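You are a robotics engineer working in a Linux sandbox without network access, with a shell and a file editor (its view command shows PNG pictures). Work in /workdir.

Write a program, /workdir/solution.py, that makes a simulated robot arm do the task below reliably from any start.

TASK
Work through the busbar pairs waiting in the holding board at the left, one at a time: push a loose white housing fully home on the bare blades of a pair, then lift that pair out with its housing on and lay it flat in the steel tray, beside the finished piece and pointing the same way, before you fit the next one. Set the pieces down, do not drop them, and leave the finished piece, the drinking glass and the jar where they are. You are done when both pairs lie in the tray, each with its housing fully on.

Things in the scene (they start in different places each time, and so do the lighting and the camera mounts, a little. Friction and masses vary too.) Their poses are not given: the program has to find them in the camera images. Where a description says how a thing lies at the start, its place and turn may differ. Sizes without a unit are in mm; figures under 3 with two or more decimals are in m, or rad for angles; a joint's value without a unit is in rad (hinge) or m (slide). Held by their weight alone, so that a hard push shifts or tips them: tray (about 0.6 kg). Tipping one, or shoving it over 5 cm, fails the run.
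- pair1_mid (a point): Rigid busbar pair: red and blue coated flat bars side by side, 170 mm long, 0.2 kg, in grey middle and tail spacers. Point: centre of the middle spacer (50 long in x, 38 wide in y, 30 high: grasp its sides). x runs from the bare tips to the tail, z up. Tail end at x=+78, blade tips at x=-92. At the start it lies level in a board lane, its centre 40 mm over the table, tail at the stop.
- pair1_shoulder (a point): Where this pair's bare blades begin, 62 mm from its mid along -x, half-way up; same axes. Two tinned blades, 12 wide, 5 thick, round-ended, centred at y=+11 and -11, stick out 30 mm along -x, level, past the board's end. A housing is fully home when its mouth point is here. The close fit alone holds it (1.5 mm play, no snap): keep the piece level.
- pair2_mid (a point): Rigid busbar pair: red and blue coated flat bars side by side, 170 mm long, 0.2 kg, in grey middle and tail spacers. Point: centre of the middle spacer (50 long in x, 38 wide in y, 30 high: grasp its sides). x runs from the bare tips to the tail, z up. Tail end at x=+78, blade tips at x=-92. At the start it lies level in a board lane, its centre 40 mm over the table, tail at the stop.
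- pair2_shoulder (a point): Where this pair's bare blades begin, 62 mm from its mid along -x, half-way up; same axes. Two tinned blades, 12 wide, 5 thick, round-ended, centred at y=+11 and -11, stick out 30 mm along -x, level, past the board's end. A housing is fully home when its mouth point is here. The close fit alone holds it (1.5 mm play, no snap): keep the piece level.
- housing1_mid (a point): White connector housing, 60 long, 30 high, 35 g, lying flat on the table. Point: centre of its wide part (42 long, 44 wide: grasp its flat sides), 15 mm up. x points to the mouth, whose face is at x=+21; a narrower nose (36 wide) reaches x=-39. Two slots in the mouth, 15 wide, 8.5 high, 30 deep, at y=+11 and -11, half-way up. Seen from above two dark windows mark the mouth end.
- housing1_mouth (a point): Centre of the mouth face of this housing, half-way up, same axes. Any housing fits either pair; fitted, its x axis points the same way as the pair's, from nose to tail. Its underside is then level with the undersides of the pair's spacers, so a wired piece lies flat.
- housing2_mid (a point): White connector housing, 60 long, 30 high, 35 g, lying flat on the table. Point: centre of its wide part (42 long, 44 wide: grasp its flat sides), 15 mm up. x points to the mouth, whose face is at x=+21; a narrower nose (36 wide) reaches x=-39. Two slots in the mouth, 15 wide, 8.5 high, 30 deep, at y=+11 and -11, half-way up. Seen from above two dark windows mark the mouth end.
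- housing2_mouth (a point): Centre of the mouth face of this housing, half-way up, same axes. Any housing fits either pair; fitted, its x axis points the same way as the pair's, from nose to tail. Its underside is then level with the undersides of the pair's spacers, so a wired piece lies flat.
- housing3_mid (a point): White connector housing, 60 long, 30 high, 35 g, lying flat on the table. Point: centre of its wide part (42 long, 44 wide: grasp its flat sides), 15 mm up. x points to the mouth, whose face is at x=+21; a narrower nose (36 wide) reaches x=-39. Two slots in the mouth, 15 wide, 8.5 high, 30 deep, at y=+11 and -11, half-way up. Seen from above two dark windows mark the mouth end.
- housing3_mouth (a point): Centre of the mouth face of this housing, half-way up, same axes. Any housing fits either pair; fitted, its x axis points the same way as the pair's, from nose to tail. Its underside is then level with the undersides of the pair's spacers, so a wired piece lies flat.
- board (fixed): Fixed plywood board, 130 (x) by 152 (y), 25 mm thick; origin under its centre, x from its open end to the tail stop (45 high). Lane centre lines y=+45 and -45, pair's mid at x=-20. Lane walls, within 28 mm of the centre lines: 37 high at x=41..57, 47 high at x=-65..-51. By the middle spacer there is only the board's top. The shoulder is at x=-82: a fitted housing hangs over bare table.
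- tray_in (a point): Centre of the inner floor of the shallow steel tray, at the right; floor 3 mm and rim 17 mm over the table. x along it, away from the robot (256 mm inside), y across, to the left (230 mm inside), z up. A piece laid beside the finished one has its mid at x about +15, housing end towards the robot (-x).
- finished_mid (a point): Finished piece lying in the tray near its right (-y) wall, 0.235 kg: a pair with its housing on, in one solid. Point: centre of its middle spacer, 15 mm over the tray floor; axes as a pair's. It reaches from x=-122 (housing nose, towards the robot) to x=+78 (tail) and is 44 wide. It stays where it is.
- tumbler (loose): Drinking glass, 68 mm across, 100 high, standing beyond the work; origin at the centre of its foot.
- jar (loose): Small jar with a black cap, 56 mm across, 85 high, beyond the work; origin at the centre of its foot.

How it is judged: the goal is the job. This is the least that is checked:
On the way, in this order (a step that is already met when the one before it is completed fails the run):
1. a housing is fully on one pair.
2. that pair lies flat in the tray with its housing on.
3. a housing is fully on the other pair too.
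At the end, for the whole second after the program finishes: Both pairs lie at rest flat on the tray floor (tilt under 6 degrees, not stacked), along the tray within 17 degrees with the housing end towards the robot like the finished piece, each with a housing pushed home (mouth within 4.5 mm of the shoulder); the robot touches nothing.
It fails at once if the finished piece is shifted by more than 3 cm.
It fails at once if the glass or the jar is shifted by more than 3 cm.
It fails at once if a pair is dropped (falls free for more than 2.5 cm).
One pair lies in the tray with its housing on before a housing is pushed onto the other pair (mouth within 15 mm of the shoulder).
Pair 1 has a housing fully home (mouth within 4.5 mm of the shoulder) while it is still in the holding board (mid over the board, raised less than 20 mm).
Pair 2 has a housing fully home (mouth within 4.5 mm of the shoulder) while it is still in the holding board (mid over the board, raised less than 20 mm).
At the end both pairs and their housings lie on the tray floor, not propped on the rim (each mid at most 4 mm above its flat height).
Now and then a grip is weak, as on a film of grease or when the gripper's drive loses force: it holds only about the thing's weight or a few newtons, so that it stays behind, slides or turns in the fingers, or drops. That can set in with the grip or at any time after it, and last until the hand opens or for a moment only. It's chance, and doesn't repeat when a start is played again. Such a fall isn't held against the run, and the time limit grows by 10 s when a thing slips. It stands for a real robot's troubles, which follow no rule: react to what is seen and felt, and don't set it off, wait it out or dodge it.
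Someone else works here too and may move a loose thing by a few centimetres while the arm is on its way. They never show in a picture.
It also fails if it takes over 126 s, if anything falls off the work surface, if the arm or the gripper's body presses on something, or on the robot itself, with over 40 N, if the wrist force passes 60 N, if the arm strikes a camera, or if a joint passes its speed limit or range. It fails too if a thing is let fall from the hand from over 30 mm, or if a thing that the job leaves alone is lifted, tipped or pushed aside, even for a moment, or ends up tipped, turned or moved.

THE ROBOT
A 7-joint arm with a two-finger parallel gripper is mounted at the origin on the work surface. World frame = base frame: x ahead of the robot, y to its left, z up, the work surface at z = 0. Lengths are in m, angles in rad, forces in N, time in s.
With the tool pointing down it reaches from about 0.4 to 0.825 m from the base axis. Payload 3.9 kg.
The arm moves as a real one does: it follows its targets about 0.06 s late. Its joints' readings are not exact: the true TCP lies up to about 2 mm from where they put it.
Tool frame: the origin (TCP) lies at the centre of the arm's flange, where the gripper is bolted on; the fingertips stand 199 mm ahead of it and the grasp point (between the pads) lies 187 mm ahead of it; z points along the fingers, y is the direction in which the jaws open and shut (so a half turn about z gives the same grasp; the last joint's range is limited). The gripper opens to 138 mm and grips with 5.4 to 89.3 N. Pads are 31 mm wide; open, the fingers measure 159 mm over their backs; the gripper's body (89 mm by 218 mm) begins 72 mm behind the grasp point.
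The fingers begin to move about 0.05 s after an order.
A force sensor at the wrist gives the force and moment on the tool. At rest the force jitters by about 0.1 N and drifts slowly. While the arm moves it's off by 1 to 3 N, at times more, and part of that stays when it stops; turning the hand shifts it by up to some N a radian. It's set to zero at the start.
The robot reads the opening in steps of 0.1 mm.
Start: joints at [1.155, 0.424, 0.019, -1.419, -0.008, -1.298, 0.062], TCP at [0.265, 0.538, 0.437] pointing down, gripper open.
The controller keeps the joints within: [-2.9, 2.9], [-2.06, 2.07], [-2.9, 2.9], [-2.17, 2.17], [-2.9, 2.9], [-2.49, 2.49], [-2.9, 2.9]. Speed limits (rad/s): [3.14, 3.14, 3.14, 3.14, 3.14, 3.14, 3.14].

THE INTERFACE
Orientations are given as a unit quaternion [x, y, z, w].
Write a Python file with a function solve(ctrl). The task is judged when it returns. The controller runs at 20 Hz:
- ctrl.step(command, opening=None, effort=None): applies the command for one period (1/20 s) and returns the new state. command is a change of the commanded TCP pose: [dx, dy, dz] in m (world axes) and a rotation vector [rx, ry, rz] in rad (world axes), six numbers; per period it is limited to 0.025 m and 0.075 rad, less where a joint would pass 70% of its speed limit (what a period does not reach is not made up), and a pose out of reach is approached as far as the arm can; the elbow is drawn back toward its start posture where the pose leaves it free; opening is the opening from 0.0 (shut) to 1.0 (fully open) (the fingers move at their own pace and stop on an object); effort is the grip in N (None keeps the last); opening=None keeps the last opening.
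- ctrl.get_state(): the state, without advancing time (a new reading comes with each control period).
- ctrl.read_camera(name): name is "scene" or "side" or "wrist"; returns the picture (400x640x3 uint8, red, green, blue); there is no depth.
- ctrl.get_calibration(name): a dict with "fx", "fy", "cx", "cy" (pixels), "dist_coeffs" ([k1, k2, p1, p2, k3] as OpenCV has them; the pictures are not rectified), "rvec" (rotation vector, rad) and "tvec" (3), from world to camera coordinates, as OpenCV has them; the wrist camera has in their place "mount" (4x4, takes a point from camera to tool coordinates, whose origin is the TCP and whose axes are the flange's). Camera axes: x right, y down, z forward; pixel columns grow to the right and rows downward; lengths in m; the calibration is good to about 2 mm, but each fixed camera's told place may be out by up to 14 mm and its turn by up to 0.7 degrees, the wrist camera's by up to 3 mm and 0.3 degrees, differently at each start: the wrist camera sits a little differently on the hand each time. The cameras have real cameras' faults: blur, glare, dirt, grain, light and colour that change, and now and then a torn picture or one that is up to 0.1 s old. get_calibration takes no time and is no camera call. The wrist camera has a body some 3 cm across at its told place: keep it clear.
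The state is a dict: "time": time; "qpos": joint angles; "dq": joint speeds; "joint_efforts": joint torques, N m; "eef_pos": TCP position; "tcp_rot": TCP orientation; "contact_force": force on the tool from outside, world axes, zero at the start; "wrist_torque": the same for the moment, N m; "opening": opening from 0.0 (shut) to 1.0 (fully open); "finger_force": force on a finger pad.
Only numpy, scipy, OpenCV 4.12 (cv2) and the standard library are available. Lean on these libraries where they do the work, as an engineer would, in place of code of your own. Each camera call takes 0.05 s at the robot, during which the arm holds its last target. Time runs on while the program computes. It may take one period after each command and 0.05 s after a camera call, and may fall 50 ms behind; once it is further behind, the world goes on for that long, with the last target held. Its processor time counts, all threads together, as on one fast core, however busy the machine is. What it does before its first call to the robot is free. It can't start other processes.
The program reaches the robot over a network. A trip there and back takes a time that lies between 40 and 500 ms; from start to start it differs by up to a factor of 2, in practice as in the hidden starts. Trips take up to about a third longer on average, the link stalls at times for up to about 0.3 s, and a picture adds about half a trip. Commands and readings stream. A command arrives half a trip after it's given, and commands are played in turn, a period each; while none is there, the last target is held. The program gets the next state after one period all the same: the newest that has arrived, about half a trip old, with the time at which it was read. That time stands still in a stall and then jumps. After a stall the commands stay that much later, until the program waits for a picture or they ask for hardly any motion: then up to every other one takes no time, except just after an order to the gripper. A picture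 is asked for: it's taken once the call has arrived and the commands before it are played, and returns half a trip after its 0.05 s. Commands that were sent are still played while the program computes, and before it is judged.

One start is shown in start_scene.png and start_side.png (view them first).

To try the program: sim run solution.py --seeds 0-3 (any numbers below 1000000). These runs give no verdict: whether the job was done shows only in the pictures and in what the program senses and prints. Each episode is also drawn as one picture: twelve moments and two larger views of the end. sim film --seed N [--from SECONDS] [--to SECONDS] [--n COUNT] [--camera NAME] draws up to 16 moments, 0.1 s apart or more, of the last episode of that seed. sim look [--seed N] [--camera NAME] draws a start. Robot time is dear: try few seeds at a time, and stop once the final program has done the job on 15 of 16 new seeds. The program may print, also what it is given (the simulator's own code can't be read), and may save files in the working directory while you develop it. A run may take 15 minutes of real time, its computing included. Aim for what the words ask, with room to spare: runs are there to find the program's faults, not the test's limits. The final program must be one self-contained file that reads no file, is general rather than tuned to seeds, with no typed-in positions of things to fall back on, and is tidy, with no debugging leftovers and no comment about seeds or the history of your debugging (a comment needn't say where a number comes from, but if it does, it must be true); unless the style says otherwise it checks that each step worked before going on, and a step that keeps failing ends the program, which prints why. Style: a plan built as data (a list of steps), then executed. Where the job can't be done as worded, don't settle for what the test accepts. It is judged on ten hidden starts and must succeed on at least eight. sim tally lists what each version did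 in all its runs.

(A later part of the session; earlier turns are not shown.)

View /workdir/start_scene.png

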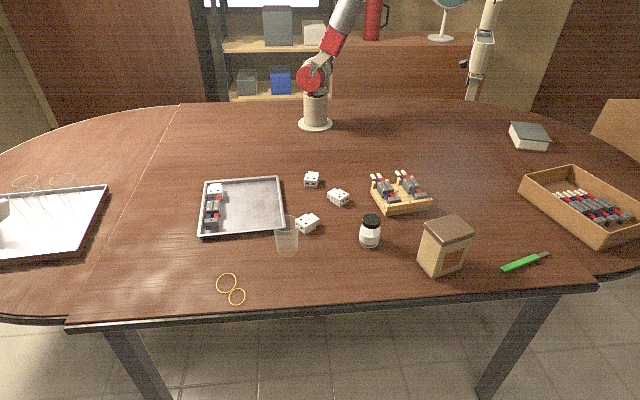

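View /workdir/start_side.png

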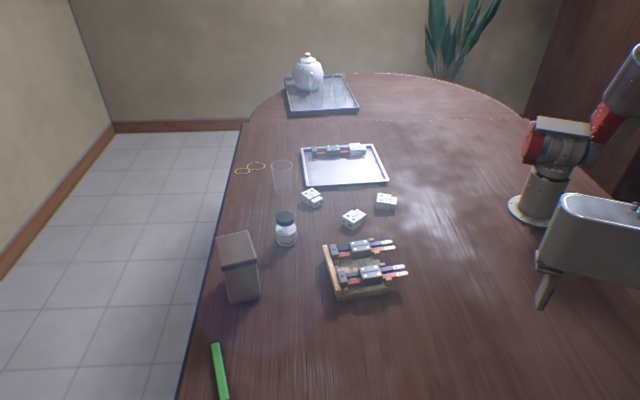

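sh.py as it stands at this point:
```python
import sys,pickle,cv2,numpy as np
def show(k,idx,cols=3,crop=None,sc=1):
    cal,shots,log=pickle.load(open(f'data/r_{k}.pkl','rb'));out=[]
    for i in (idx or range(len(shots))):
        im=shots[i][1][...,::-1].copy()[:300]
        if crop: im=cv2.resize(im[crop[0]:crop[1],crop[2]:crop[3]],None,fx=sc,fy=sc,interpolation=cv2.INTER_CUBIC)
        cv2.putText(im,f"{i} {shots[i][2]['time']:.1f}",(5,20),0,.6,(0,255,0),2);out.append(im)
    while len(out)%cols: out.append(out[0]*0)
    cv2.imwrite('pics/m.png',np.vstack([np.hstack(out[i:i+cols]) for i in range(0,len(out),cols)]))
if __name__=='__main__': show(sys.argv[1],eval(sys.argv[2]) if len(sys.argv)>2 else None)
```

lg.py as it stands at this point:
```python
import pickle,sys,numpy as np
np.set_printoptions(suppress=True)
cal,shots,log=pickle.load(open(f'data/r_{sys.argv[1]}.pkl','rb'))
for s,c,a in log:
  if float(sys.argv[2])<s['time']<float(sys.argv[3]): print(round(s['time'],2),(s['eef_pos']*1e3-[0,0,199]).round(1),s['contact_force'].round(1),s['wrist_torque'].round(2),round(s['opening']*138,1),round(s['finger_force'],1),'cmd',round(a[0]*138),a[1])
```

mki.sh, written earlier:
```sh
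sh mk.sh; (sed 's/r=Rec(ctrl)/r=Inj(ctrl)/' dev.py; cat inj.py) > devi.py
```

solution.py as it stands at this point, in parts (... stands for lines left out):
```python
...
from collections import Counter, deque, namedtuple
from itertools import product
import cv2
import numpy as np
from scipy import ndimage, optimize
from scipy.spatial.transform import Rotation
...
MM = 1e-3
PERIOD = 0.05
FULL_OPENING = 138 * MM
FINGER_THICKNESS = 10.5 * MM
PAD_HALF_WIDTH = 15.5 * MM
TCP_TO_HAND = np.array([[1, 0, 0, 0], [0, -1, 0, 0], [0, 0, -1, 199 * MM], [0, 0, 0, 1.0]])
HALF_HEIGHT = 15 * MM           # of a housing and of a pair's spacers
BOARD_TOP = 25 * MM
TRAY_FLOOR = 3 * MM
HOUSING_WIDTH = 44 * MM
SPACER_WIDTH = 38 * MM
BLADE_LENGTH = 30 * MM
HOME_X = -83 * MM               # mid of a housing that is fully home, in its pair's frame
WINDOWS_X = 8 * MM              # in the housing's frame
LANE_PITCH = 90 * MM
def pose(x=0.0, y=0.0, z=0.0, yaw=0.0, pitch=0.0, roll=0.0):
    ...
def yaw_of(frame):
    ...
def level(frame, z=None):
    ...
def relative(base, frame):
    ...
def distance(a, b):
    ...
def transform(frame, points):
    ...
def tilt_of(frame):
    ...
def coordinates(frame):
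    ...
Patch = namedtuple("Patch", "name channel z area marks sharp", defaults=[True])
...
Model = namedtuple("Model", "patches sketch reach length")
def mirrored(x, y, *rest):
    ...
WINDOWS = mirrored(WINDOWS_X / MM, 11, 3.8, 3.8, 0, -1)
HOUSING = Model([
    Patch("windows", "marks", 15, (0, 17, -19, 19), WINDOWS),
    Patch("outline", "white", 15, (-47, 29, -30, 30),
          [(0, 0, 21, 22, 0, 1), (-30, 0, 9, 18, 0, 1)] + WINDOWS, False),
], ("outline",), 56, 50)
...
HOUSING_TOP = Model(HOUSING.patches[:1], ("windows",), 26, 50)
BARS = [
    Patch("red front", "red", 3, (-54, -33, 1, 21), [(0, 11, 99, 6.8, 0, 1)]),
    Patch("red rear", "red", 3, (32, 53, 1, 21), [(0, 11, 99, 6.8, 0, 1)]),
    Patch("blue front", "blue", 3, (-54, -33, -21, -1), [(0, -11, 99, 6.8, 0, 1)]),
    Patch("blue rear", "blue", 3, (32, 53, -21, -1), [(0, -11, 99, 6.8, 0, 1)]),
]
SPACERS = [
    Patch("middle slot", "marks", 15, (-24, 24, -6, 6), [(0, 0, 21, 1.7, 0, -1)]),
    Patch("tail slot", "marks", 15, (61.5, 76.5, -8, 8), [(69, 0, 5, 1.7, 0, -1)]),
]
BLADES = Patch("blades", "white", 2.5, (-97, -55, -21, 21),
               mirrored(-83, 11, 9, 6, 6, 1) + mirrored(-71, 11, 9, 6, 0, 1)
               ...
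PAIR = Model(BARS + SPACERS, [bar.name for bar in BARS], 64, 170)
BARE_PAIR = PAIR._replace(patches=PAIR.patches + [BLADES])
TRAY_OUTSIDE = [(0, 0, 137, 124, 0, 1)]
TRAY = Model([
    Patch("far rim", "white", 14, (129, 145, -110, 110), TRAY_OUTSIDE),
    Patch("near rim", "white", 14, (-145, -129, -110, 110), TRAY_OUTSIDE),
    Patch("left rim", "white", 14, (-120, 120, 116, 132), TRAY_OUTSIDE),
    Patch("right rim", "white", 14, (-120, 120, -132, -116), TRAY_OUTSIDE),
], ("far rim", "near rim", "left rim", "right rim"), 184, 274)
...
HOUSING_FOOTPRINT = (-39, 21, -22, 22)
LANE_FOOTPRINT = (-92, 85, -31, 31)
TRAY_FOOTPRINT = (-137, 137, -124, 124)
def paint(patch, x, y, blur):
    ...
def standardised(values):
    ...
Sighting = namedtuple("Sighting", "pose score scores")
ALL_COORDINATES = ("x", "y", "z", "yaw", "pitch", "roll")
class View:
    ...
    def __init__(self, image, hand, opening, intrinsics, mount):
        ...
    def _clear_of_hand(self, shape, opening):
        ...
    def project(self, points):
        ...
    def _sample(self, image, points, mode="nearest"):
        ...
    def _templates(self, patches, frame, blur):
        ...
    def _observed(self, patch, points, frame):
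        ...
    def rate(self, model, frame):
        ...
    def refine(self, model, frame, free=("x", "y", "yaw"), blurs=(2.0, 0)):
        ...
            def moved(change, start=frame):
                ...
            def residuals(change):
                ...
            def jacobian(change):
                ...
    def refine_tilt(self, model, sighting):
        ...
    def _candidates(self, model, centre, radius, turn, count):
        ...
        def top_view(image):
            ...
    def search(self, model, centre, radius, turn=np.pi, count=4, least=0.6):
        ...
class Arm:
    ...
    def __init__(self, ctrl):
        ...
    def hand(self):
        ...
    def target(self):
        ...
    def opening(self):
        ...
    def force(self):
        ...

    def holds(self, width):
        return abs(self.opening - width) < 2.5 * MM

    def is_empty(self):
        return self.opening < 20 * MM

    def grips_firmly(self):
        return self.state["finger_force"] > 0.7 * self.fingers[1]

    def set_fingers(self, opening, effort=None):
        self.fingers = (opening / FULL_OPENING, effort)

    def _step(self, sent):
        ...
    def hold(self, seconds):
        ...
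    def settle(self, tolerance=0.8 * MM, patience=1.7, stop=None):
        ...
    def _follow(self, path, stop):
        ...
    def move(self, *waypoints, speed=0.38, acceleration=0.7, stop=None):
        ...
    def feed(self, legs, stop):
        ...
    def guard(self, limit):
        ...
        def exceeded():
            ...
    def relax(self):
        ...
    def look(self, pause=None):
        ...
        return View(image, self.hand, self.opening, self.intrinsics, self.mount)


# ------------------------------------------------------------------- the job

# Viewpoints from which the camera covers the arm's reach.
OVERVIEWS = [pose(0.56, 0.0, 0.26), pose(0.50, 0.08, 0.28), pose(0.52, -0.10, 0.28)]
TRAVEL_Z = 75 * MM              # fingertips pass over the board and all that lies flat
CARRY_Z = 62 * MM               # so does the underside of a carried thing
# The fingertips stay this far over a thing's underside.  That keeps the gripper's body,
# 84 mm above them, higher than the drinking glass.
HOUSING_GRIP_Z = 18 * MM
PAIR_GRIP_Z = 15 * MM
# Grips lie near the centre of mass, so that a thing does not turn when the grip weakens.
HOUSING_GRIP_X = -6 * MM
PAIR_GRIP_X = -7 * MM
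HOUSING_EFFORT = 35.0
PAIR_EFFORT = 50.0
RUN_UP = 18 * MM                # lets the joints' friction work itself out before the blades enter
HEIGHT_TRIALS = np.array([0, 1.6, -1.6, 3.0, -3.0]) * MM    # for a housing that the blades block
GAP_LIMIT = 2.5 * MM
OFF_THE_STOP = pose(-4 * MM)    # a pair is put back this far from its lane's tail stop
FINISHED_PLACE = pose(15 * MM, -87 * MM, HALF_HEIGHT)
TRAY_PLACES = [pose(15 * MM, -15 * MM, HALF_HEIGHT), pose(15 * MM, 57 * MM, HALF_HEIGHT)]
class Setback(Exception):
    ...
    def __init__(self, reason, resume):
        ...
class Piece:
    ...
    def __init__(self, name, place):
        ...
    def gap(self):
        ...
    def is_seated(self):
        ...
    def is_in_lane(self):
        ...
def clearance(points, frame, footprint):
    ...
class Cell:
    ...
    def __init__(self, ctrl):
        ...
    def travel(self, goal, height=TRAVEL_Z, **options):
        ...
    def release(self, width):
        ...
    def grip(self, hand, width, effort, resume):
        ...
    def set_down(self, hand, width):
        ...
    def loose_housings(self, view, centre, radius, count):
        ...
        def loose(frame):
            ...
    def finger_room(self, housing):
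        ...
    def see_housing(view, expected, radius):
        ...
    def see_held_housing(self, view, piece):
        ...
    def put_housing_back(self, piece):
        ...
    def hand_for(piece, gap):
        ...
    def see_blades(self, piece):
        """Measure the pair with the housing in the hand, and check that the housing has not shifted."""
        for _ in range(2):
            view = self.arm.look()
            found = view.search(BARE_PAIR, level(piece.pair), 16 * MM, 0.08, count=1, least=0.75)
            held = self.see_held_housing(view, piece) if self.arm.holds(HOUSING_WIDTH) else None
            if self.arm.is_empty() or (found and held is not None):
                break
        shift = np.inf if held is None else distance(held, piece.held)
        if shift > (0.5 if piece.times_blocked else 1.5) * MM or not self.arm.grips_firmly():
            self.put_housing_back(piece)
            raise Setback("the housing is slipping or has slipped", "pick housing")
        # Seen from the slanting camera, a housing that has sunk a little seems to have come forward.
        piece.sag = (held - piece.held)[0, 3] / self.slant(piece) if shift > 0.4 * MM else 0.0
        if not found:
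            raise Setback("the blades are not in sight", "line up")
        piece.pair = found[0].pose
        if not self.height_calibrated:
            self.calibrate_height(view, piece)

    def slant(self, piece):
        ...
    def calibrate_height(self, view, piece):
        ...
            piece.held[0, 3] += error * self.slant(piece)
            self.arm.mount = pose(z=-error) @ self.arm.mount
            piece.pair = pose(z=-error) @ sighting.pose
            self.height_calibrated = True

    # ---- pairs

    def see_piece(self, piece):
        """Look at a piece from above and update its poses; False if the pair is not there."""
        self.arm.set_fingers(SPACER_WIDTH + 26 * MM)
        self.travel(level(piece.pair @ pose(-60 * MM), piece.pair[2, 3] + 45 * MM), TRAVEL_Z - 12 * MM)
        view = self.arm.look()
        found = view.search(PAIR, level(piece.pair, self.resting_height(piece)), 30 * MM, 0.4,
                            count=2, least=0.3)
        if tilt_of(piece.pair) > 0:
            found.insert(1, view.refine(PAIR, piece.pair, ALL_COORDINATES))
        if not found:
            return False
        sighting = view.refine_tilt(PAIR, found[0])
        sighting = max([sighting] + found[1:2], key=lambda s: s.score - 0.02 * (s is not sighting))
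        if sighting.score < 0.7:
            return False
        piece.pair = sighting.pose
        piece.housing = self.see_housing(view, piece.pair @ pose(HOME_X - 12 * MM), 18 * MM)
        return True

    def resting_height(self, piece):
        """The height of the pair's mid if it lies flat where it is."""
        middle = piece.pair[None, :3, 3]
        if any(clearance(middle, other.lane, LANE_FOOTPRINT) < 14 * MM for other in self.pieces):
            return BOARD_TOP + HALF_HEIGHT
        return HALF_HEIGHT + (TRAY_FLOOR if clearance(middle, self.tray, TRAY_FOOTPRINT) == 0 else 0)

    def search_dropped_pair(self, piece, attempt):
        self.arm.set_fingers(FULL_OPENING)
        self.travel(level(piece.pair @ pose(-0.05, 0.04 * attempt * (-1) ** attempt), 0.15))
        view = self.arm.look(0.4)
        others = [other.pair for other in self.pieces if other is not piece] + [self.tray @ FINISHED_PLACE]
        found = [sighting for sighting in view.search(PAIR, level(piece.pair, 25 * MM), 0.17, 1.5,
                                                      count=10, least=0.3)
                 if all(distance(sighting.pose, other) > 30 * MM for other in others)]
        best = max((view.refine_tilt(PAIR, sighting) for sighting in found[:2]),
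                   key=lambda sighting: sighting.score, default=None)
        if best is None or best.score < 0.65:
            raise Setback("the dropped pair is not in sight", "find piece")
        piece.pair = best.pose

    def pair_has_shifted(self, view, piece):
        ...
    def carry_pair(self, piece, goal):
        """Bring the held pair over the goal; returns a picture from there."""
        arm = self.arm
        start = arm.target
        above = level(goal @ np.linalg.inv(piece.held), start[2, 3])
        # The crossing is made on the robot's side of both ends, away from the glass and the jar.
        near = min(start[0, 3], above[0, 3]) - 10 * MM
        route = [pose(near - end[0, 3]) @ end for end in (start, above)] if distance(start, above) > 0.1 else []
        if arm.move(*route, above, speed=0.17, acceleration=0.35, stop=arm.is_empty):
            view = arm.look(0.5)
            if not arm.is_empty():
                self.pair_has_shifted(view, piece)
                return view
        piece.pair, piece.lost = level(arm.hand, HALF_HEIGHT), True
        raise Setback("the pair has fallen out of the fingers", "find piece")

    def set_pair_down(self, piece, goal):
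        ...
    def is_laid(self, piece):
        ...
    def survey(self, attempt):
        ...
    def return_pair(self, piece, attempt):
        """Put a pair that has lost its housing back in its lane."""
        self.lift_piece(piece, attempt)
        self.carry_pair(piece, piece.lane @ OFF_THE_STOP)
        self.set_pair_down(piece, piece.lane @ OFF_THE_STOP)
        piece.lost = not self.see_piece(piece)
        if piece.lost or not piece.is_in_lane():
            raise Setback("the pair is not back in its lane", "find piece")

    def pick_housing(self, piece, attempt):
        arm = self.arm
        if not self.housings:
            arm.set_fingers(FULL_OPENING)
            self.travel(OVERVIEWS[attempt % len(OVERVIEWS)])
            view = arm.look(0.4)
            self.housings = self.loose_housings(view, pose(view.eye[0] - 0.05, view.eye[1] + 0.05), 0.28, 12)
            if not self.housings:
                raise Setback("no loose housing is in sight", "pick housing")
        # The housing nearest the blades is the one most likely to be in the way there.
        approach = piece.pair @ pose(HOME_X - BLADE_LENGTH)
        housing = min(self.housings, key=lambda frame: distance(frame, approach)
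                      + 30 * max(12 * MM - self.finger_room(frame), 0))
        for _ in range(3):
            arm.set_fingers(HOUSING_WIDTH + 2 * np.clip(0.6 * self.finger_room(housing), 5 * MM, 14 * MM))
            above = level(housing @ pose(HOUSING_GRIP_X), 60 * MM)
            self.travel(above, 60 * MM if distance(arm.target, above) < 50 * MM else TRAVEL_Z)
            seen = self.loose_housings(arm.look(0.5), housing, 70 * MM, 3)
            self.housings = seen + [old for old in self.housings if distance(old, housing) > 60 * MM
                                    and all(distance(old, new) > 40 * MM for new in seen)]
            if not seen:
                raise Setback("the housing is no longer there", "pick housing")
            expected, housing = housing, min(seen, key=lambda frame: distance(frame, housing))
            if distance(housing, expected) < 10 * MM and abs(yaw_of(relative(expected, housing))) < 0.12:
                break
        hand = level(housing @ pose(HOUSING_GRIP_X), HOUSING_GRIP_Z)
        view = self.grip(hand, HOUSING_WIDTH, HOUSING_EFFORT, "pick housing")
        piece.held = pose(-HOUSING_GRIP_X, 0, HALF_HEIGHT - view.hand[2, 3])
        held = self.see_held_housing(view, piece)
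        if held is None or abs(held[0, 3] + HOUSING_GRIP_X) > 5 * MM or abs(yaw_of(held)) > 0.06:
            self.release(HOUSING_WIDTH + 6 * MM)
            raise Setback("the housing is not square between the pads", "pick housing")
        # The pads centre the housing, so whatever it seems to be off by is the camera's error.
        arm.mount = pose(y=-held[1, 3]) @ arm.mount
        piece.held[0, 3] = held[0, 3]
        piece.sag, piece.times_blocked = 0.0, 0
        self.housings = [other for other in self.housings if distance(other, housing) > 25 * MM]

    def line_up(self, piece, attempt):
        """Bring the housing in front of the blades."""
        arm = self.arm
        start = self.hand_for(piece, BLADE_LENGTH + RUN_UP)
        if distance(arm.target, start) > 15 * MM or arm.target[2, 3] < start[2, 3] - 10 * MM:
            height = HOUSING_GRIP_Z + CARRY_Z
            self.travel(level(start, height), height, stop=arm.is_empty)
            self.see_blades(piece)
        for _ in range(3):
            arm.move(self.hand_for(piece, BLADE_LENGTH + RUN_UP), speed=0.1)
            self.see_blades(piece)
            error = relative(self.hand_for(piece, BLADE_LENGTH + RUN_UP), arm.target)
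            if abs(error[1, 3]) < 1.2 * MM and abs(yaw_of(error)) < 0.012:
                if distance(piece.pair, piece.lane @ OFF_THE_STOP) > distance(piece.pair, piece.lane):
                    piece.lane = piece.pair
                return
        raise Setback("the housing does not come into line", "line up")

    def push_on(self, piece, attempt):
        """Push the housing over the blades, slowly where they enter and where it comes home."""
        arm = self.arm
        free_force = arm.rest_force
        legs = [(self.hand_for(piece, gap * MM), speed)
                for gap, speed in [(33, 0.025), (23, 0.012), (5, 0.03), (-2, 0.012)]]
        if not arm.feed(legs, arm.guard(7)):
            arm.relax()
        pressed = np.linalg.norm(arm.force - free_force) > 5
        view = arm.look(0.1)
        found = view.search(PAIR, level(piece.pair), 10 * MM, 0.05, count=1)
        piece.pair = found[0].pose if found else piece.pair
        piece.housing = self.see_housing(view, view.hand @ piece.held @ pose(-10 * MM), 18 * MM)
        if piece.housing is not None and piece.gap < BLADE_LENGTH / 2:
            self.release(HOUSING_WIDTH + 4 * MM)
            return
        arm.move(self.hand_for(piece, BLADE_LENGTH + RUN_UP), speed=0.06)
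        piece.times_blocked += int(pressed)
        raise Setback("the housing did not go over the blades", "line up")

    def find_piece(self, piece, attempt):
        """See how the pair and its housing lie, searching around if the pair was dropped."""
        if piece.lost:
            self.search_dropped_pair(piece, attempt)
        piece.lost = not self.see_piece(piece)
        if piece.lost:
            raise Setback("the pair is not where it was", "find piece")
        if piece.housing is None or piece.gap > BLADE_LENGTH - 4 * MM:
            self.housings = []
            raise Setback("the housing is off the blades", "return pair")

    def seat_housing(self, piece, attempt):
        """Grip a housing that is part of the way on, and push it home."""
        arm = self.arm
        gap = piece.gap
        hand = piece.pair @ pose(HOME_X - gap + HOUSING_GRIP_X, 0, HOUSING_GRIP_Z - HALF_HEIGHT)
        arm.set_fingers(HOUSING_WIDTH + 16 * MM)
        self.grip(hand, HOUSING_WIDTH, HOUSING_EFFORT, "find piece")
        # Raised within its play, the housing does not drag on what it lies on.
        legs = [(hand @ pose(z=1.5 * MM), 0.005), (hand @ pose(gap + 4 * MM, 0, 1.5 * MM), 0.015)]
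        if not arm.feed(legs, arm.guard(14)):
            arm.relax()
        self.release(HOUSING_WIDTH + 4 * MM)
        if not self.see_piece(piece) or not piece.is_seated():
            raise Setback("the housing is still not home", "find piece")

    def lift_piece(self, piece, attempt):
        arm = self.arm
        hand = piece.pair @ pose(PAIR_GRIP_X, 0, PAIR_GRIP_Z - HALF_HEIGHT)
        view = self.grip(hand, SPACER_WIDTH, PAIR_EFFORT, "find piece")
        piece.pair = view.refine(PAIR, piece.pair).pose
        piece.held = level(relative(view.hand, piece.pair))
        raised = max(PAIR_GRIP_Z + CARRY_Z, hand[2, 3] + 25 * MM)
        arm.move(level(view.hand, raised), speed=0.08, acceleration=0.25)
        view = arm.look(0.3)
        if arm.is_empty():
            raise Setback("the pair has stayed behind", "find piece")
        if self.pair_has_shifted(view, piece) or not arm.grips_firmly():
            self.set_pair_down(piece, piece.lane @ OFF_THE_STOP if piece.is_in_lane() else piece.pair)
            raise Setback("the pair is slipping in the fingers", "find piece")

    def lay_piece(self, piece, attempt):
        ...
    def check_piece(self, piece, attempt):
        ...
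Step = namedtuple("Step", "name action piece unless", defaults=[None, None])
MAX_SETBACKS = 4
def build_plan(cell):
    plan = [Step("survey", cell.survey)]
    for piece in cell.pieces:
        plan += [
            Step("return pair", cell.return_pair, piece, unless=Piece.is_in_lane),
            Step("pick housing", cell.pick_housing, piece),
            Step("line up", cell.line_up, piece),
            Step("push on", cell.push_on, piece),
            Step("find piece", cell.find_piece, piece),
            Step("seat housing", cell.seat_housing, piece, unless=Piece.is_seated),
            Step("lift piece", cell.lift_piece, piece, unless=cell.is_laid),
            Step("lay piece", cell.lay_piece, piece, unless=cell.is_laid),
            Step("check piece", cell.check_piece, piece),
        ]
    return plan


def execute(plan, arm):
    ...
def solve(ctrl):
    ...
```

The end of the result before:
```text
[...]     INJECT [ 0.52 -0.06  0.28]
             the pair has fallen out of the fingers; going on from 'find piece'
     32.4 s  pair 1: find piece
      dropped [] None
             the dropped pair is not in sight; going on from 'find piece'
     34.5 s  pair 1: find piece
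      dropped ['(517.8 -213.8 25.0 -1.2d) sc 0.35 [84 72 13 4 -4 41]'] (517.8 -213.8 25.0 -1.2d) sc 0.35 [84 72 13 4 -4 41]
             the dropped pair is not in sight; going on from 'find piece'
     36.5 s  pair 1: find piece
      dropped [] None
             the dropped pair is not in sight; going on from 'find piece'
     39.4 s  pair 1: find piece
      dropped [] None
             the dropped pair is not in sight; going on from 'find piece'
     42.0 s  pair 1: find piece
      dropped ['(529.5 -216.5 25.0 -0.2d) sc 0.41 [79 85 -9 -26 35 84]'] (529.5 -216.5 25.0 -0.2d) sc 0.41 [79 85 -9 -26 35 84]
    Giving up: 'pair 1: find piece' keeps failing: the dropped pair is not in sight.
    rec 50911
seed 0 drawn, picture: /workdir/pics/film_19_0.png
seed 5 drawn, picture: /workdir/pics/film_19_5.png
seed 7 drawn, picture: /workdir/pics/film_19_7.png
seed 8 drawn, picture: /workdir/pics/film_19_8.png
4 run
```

```bash
cd /workdir; python3 -c "
from sh import *
show(50911,[9,10,12,13],2); a=cv2.imread('pics/m.png'); show(57057,[9,10,11,12],2); cv2.imwrite('pics/m.png',np.vstack([a,cv2.imread('pics/m.png')]))"; python3 lg.py 57057 40 44 | awk 'NR%3==0' | cut -c1-80
```

View /workdir/pics/m.png

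```text
40.12 [508.8 -68.5  60. ] [ 0.4 -0.3  0.1] [-0.02 -0.02  0.  ] 64.0 0.0 cmd 64 N
40.25 [508.7 -68.5  60. ] [ 0.3 -0.3 -0. ] [-0.03 -0.03  0.01] 64.0 0.0 cmd 64 N
40.37 [509.3 -68.3  58.9] [-1.7  0.1  0.8] [ 0.02  0.17 -0.  ] 64.0 0.0 cmd 64 N
40.54 [523.3 -68.6  54.7] [0.2 0.  0.9] [-0.02  0.04 -0.01] 64.0 0.0 cmd 64 None
40.71 [546.  -68.3  46.2] [ 0.9 -0.3 -0. ] [-0.01 -0.02  0.01] 64.0 0.0 cmd 64 N
40.87 [559.1 -67.   41.6] [ 2.3 -0.4 -0.6] [-0.01 -0.17  0.  ] 64.0 0.0 cmd 64 N
40.97 [559.6 -65.9  41.3] [ 0.4 -0.8 -0.5] [-0.04 -0.02 -0.  ] 64.0 0.0 cmd 64 N
41.17 [562.3 -64.4  40.2] [0.8 0.  0.4] [-0.01 -0.04 -0.01] 64.0 0.0 cmd 64 None
41.3 [563.6 -64.2  36.2] [ 0.5 -0.5  0. ] [-0.02 -0.02  0.  ] 64.0 0.0 cmd 64 No
41.47 [564.5 -64.1  28.4] [ 0.6  0.2 -0.1] [-0.02 -0.   -0.01] 64.0 0.0 cmd 64 N
41.58 [563.1 -64.1  24.4] [ 0.4 -0.5 -0.3] [-0.02 -0.01 -0.01] 64.0 0.0 cmd 64 N
41.75 [562.5 -64.   23.5] [ 0.6 -0.3  0.1] [-0.02 -0.02 -0.01] 64.0 0.0 cmd 64 N
41.91 [562.2 -63.7  23.3] [ 0.4 -0.1  0. ] [-0.02 -0.03 -0.01] 64.0 0.0 cmd 64 N
42.02 [562.1 -63.5  23.2] [ 0.4 -0.4  0. ] [-0.02 -0.02 -0.01] 64.0 0.0 cmd 64 N
42.18 [562.  -63.3  23.1] [ 0.4 -0.3  0.1] [-0.02 -0.03 -0.01] 64.0 0.0 cmd 64 N
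42.3 [562.1 -63.2  23. ] [ 0.3 -0.2  0.2] [-0.02 -0.01 -0.01] 64.0 0.0 cmd 0 50.
42.5 [561.8 -63.1  20.4] [ 0.1 -0.3  0. ] [-0.03 -0.01  0.01] 64.0 0.0 cmd 0 50.
42.67 [562.2 -63.1  16.5] [ 0.4  0.1 -0.2] [ 0.01 -0.02  0.  ] 64.0 0.0 cmd 0 50
42.81 [561.9 -63.7  15. ] [ 0.1 -0.2 -0.1] [-0.03 -0.02 -0.  ] 64.0 0.0 cmd 0 50
43.55 [562.3 -62.6  17.1] [ 0.1  0.2 20.5] [-0.53  0.   -0.04] 37.9 60.9 cmd 0 5
43.8 [562.2 -62.7  17.1] [ 0.1  0.7 20.4] [-0.36 -0.01 -0.04] 37.9 61.4 cmd 0 50
43.91 [562.3 -62.7  17.1] [ 0.1  0.7 20.5] [-0.35 -0.01 -0.04] 37.9 61.4 cmd 0 5
```

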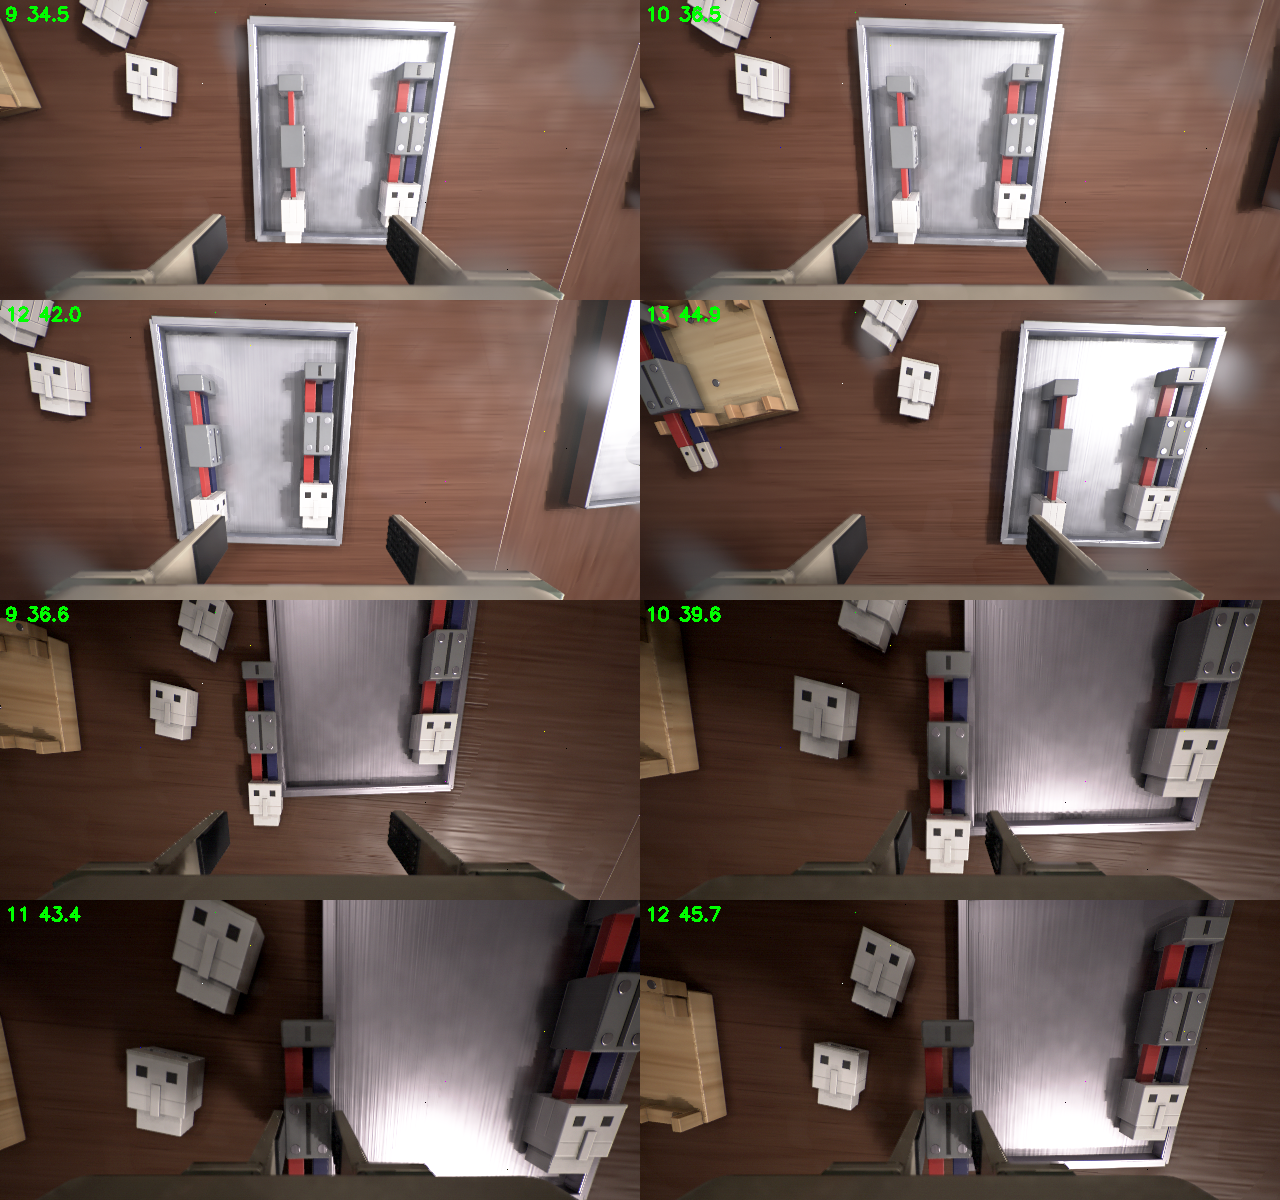

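```bash
cd /workdir; python3 - <<'E'
s=open('part2.py').read()
def rep(a,b):
    global s
    assert a in s,a
    s=s.replace(a,b)
rep('> 0.7 * self.fingers[1]','> 0.85 * self.fingers[1]')
rep('''TRAVEL_Z = 75 * MM              # fingertips pass over the board and all that lies flat
CARRY_Z = 62 * MM               # so does the underside of a carried thing
''','''TRAVEL_Z = 115 * MM             # fingertips pass over the glass and the jar
CARRY_Z = 62 * MM               # a carried thing passes over the board and all that lies flat
''')
rep('''PAIR_GRIP_Z = 15 * MM
''','''PAIR_GRIP_Z = 15 * MM
OVER_RIM_Z = 19 * MM            # least fingertip height for gripping a pair next to the tray's rim
''')
rep(''' * MM or not self.arm.grips_firmly():
            self.put_housing_back(piece)
            raise Setback("the housing is slipping or has slipped"''',''' * MM:
            self.put_housing_back(piece)
            raise Setback("the housing has slipped"''')
rep('''        if not found:
            raise Setback("the blades''','''        if not found or found[0].scores.get("blades", 0) < 0.6:
            raise Setback("the blades''')
a=s.index("    def see_piece(");b=s.index("    def resting_height")
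s=s[:a]+'''    def see_piece(self, piece, attempt=0):
        """Look at a piece from above and update its poses; False if it cannot be made out."""
        aside = 10 * MM * attempt * (-1) ** attempt      # another angle gets round glare
        self.arm.set_fingers(SPACER_WIDTH + 26 * MM + 2 * abs(aside))
        self.travel(level(piece.pair @ pose(-60 * MM, aside), piece.pair[2, 3] + 45 * MM), CARRY_Z)
        view = self.arm.look()
        flat = view.search(PAIR, level(piece.pair, self.resting_height(piece)), 30 * MM, 0.4, count=2, least=0.3)
        found = [view.refine_tilt(PAIR, sighting) for sighting in flat[:1]]
        if tilt_of(piece.pair) > 0.05:
            found.append(view.refine(PAIR, piece.pair, ALL_COORDINATES))
        print("  piece", [fmt(f) for f in found])  #DBG
        found = [sighting for sighting in found if sighting.score > 0.65]
        piece.lost = not found
        if piece.lost:
            return False
        piece.pair = found[0].pose if found[0].score > found[-1].score - 0.03 else found[-1].pose
        piece.housing = self.see_housing(view, piece.pair @ pose(HOME_X - 12 * MM), 18 * MM)
        print(f"  housing {fp(piece.housing)} gap {piece.gap*1e3 if piece.housing is not None else 0:.1f}")  #DBG
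        return piece.housing is not None or view.rate(BARE_PAIR, piece.pair).scores.get("blades", 0) > 0.6

'''+s[b:]
rep('''        piece.lost = not self.see_piece(piece)
        if piece.lost or not piece.is_in_lane():''','''        if not self.see_piece(piece) or not piece.is_in_lane():''')
rep('''        piece.lost = not self.see_piece(piece)
        if piece.lost:
            raise Setback("the pair is not where it was", "find piece")''','''        if not self.see_piece(piece, attempt):
            raise Setback("the piece cannot be made out", "find piece")''')
rep('''        piece.lost = not self.see_piece(piece)
        if piece.lost or piece.housing is None:''','''        if not self.see_piece(piece, attempt) or piece.housing is None:''')
rep("near = min(start[0, 3], above[0, 3]) - 10 * MM","near = min(start[0, 3], above[0, 3]) - 30 * MM")
rep('''        # The housing nearest the blades is the one most likely to be in the way there.
''','''        # Best is a housing near the blades, where it might be in the way, near the robot,
        # which is far from the glass and the jar, and with room for the fingers.
''')
rep("key=lambda frame: distance(frame, approach)\n","key=lambda frame: distance(frame, approach) + frame[0, 3]\n")
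rep('''                if distance(piece.pair, piece.lane @ OFF_THE_STOP) > distance(piece.pair, piece.lane):
                    piece.lane = piece.pair
''','')
rep('''            self.release(HOUSING_WIDTH + 4 * MM)
            return
''','''            piece.lane = piece.pair
            self.release(HOUSING_WIDTH + 4 * MM)
            return
''')
rep('''        view = self.grip(hand, SPACER_WIDTH''','''        hand[2, 3] = max(hand[2, 3], OVER_RIM_Z)
        view = self.grip(hand, SPACER_WIDTH''')
rep("raised = max(PAIR_GRIP_Z + CARRY_Z, hand[2, 3] + 25 * MM)","raised = max(CARRY_Z + HALF_HEIGHT - piece.held[2, 3], hand[2, 3] + 25 * MM)")
rep("cell.lay_piece, piece, unless=cell.is_laid)","cell.lay_piece, piece, unless=lambda _: not cell.arm.is_closing())")
rep('''    def grips_firmly(''','''    def is_closing(self):
        return self.fingers[0] == 0

    def grips_firmly(''')
rep('''"the dropped pair is not in sight"''','''"the dropped pair is not in sight, or does not lie face up"''')
open('part2.py','w').write(s)
E
cat > inj.py <<'E'

Inj=Rec
once=set()
def first(k):
    if k in once: return False
    once.add(k);print('INJECT',k);return True
_a=Cell.pair_has_shifted
Cell.pair_has_shifted=lambda s,v,p: _a(s,v,p) or first('pair slip')
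_b=Cell.see_held_housing
def b(s,v,p):
    r=_b(s,v,p)
    return pose(.003)@r if v.hand[2,3]>.07 and first('housing slip') else r
Cell.see_held_housing=b
_c=Cell.check_piece
def c(s,p,a):
    _c(s,p,a)
    if first('return'):
        s.return_pair(p,0); raise RuntimeError('end of test')
Cell.check_piece=c
E
sh mki.sh; sim run devi.py --seeds 3,4 2>&1 | cut -c1-230
```

```text
seed 3: ran (80.56 s, 1.62 s of it while the program computed)
  peaks (forces smoothed over 0.04 s; joint_speed as a share of its limit): {'wrist_N': 10.04, 'joint_speed': 0.37}; upsets: ['housing1 was moved 25 mm at 6.1 s']
  printed:
      0.0 s  survey
      tray (539.8 -272.7 3.0 -1.2d) sc 0.89 [93 95 78] ['(546.9 178.3 40.0 4.4d) sc 0.87 [90 69 92 94 87]', '(540.4 268.4 40.0 2.8d) sc 0.75 [60 75 84 91 95 47]']
      housings ['(623.7 21.2 15.0 48.7d)', '(684.2 -81.4 15.0 -16.4d)', '(488.1 -3.0 15.0 15.2d)']
      4.8 s  pair 1: pick housing
      housing (477.0 16.9 15.0 14.7d) room 89
      housing (476.6 16.2 15.0 14.9d) room 89
      held (6.2 -0.4 -2.9 -0.2d) hand (470.8 14.7 17.9 14.9d) [ 0.09 -0.26 -0.52]
     12.7 s  pair 1: line up
    INJECT housing slip
      blades (545.9 174.7 40.0 4.4d) sc 0.98 [98 98 99 97] held (9.2 -0.1 -2.9 0.2d) err (-0.0 0.1 -0.0 -0.0d) 35
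             the housing has slipped; going on from 'pick housing'
     18.3 s  pair 1: pick housing
      housing (413.1 167.6 15.0 4.8d) room 33
      held (5.8 -0.1 -2.9 0.3d) hand (407.1 167.0 17.9 4.8d) [ 0.38 -0.48 -0.02]
     23.4 s  pair 1: line up
      blades (545.9 175.0 40.0 4.5d) sc 0.98 [97 98 99 97] held (5.8 0.0 -2.9 0.2d) err (0.1 -0.0 0.1 0.0d) 35
      height error 1.2 (545.8 175.0 41.2 4.5d) sc 0.98 [97 98 99 98]
      blades (546.1 175.0 40.0 4.4d) sc 0.98 [98 98 98 98] held (6.3 0.0 -2.9 0.2d) err (-0.0 0.1 0.0 0.0d) 35
     28.3 s  pair 1: push on
      pushed (547.7 176.0 40.0 4.2d) sc 0.98 [97 98 98 100 98] | gap 0.0 held (6.2 0.0 -2.9 0.2d) [-1.88 -0.71  0.47] 35
     33.0 s  pair 1: find piece
      piece ['(547.4 176.4 40.0 4.3d) sc 0.98 [98 99 99 100 97 97]']
      housing (465.2 169.1 40.0 4.2d) gap -0.4
     35.5 s  pair 1: lift piece
      gripped (7.0 0.1 0.0 0.3d) [-0.35 -0.03  0.71]
      held pair (547.1 176.4 76.2 4.7d p0.9 r-0.0) sc 0.99 [100 99 99 99 97 99] (-0.3 -0.0 -0.6 0.0d p0.9 r-0.0) 50 [ 0.2  -0.35 -2.6 ]
    INJECT pair slip
             the pair is slipping in the fingers; going on from 'find piece'
     44.0 s  pair 1: find piece
      piece ['(543.6 175.3 40.0 4.0d) sc 0.98 [98 99 99 100 98 97]']
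      housing (461.6 168.8 40.0 4.0d) gap -0.7
     46.0 s  pair 1: lift piece
      gripped (7.3 0.1 0.0 0.2d) [ 0.13 -0.51  0.5 ]
      held pair (543.5 175.4 76.2 4.3d p0.7 r-0.0) sc 0.99 [100 99 99 99 97 98] (-0.2 -0.0 -0.7 0.0d) 50 [ 0.14 -0.15 -2.74]
     51.7 s  pair 1: lay piece
      held pair (552.6 -292.4 75.8 -1.6d p0.7 r-0.0) sc 0.99 [100 100 100 99 97 98] (-0.2 -0.0 -0.6 0.1d p0.7 r0.0) 50 [ 0.05 -0.83 -2.65]
      tray (543.9 -276.0 3.0 -1.6d) sc 0.90 [96 88 86] (539.8 -272.7 3.0 -1.2d)
     60.0 s  pair 1: check piece
      piece ['(558.8 -292.3 18.0 -1.7d) sc 0.99 [98 98 99 100 99 98]']
      housing (475.3 -289.7 18.0 -2.0d) gap 0.5
      in tray (15.3 -15.9 15.0 -0.1d)
    INJECT return
      gripped (7.0 0.1 -1.0 0.2d) [-0.15 -0.21  0.42]
      held pair (558.7 -291.9 76.6 -1.5d) sc 0.99 [100 100 100 99 98 99] (0.0 -0.0 -0.3 0.0d) 50 [ 0.37 -0.08 -2.67]
      held pair (543.5 175.8 76.6 4.2d) sc 0.99 [100 99 99 99 98 98] (-0.1 -0.1 -0.4 -0.0d) 50 [ 0.28 -0.14 -2.76]
      piece ['(543.4 175.8 40.0 4.1d) sc 0.98 [98 99 99 100 97 96]']
      housing (460.9 168.6 40.0 4.6d) gap -0.2
    Traceback (most recent call last):
      File "/workdir/devi.py", line 981, in solve
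        try: _solve(r)
             ~~~~~~^^^
      File "/workdir/devi.py", line 965, in solve
        execute(build_plan(cell), cell.arm)
        ~~~~~~~^^^^^^^^^^^^^^^^^^^^^^^^^^^^
      File "/workdir/devi.py", line 950, in execute
        step.action(*arguments, setbacks[index])
        ~~~~~~~~~~~^^^^^^^^^^^^^^^^^^^^^^^^^^^^^
      File "/workdir/devi.py", line 1003, in c
        s.return_pair(p,0); raise RuntimeError('end of test')
                            ^^^^^^^^^^^^^^^^^^^^^^^^^^^^^^^^^
    RuntimeError: end of test
    
    rec 58353
seed 4: ran (78.82 s, 1.64 s of it while the program computed)
  peaks (forces smoothed over 0.04 s; joint_speed as a share of its limit): {'wrist_N': 7.82, 'joint_speed': 0.39}
  printed:
      0.0 s  survey
      tray (495.2 -216.6 3.0 -0.4d) sc 0.90 [91 98 82] ['(602.8 241.8 40.0 -9.5d) sc 0.83 [76 67 89 82 93 90]', '(618.4 330.0 40.0 -10.0d) sc 0.78 [56 64 79 75 96 95]']
      housings ['(648.8 -21.9 15.0 44.4d)', '(673.4 69.8 15.0 43.5d)', '(495.1 -27.5 15.0 15.3d)']
      4.9 s  pair 1: pick housing
      housing (496.4 -28.5 15.0 15.3d) room 27
      held (6.2 -0.4 -2.9 0.0d) hand (490.8 -30.2 17.9 15.3d) [-0.15  0.28  0.49]
     10.7 s  pair 1: line up
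    INJECT housing slip
      blades (600.4 242.0 40.0 -9.7d) sc 0.97 [96 97 97 97] held (9.2 -0.1 -2.9 -0.1d) err (0.1 0.1 -0.2 -0.0d) 35
             the housing has slipped; going on from 'pick housing'
     16.6 s  pair 1: pick housing
      housing (469.9 264.1 15.0 -9.7d) room 33
      held (6.1 -0.1 -3.2 0.0d) hand (463.9 265.1 18.2 -9.7d) [-0.28  0.62  0.02]
     21.7 s  pair 1: line up
      blades (600.5 242.0 40.0 -9.7d) sc 0.97 [97 98 97 97] held (6.1 0.0 -3.2 0.1d) err (0.1 -0.5 0.0 -0.0d) 35
      height error -1.8 (600.5 242.0 38.2 -9.7d) sc 0.97 [97 97 98 97]
      blades (600.8 242.0 40.0 -9.7d) sc 0.98 [97 97 99 97] held (5.4 -0.0 -3.2 0.0d) err (-0.1 -0.1 0.1 0.0d) 35
     25.6 s  pair 1: push on
      pushed (602.4 242.4 40.0 -10.2d) sc 0.98 [96 98 99 99 96] | gap 0.1 held (5.4 -0.0 -3.2 0.2d) [-1.74  0.81  0.45] 35
     30.2 s  pair 1: find piece
      piece ['(602.1 242.8 40.0 -9.9d) sc 0.98 [97 99 99 99 97 94]']
      housing (520.8 256.2 40.0 -9.8d) gap -0.6
     33.2 s  pair 1: lift piece
      gripped (7.7 -0.1 -0.1 0.1d) [-0.06  0.62  0.79]
      held pair (601.9 243.0 76.1 -9.8d p1.9 r0.0) sc 0.98 [100 98 96 98] (-0.5 -0.0 -0.7 0.0d p1.9 r0.0) 50 [ 0.06  0.71 -2.31]
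    INJECT pair slip
             the pair is slipping in the fingers; going on from 'find piece'
     41.8 s  pair 1: find piece
      piece ['(597.8 243.1 40.0 -10.2d) sc 0.98 [97 99 99 99 97 96]']
      housing (516.6 256.8 40.0 -10.3d) gap -0.7
     44.3 s  pair 1: lift piece
      gripped (7.9 -0.0 0.1 0.1d) [ 0.14  0.66 -0.1 ]
      held pair (597.6 242.8 76.1 -10.1d p2.4 r-0.0) sc 0.98 [100 98 97 97] (-0.6 0.0 -0.8 0.0d p2.4 r0.0) 50 [ 0.27  0.62 -2.13]
     49.9 s  pair 1: lay piece
      held pair (509.2 -232.1 75.9 -0.4d p1.8 r0.0) sc 0.98 [99 99 96 98] (-0.5 0.2 -0.7 0.1d p1.8 r-0.0) 50 [ 0.2   0.66 -2.29]
      tray (498.3 -219.3 3.0 -0.7d) sc 0.93 [98 92 88] (495.2 -216.6 3.0 -0.4d)
     58.3 s  pair 1: check piece
      piece ['(513.0 -234.9 18.0 -0.7d) sc 0.98 [99 97 100 99 94 97]']
      housing (430.0 -234.6 18.0 -1.1d) gap 0.0
      in tray (14.9 -15.4 15.0 0.0d)
    INJECT return
      gripped (7.2 0.1 -0.9 0.2d) [0.15 0.67 0.37]
      held pair (512.7 -234.2 75.7 -0.5d p1.4 r0.0) sc 0.98 [99 99 95 98] (-0.4 0.0 -1.1 -0.0d p1.4 r0.0) 50 [ 0.16  0.51 -2.2 ]
      held pair (597.6 243.8 75.9 -10.1d p1.9 r0.0) sc 0.98 [100 98 96 98] (-0.5 -0.2 -1.0 -0.1d p1.9 r0.0) 50 [-0.08  0.7  -1.87]
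      piece ['(598.3 242.3 40.0 -10.3d) sc 0.98 [97 99 98 99 97 94]']
      housing (516.1 255.9 40.0 -10.0d) gap 0.4
    Traceback (most recent call last):
      File "/workdir/devi.py", line 981, in solve
        try: _solve(r)
             ~~~~~~^^^
      File "/workdir/devi.py", line 965, in solve
        execute(build_plan(cell), cell.arm)
        ~~~~~~~^^^^^^^^^^^^^^^^^^^^^^^^^^^^
      File "/workdir/devi.py", line 950, in execute
        step.action(*arguments, setbacks[index])
        ~~~~~~~~~~~^^^^^^^^^^^^^^^^^^^^^^^^^^^^^
      File "/workdir/devi.py", line 1003, in c
        s.return_pair(p,0); raise RuntimeError('end of test')
                            ^^^^^^^^^^^^^^^^^^^^^^^^^^^^^^^^^
    RuntimeError: end of test
    
    rec 83060
seed 3 drawn, picture: /workdir/pics/film_21_3.png
seed 4 drawn, picture: /workdir/pics/film_21_4.png
2 run
```

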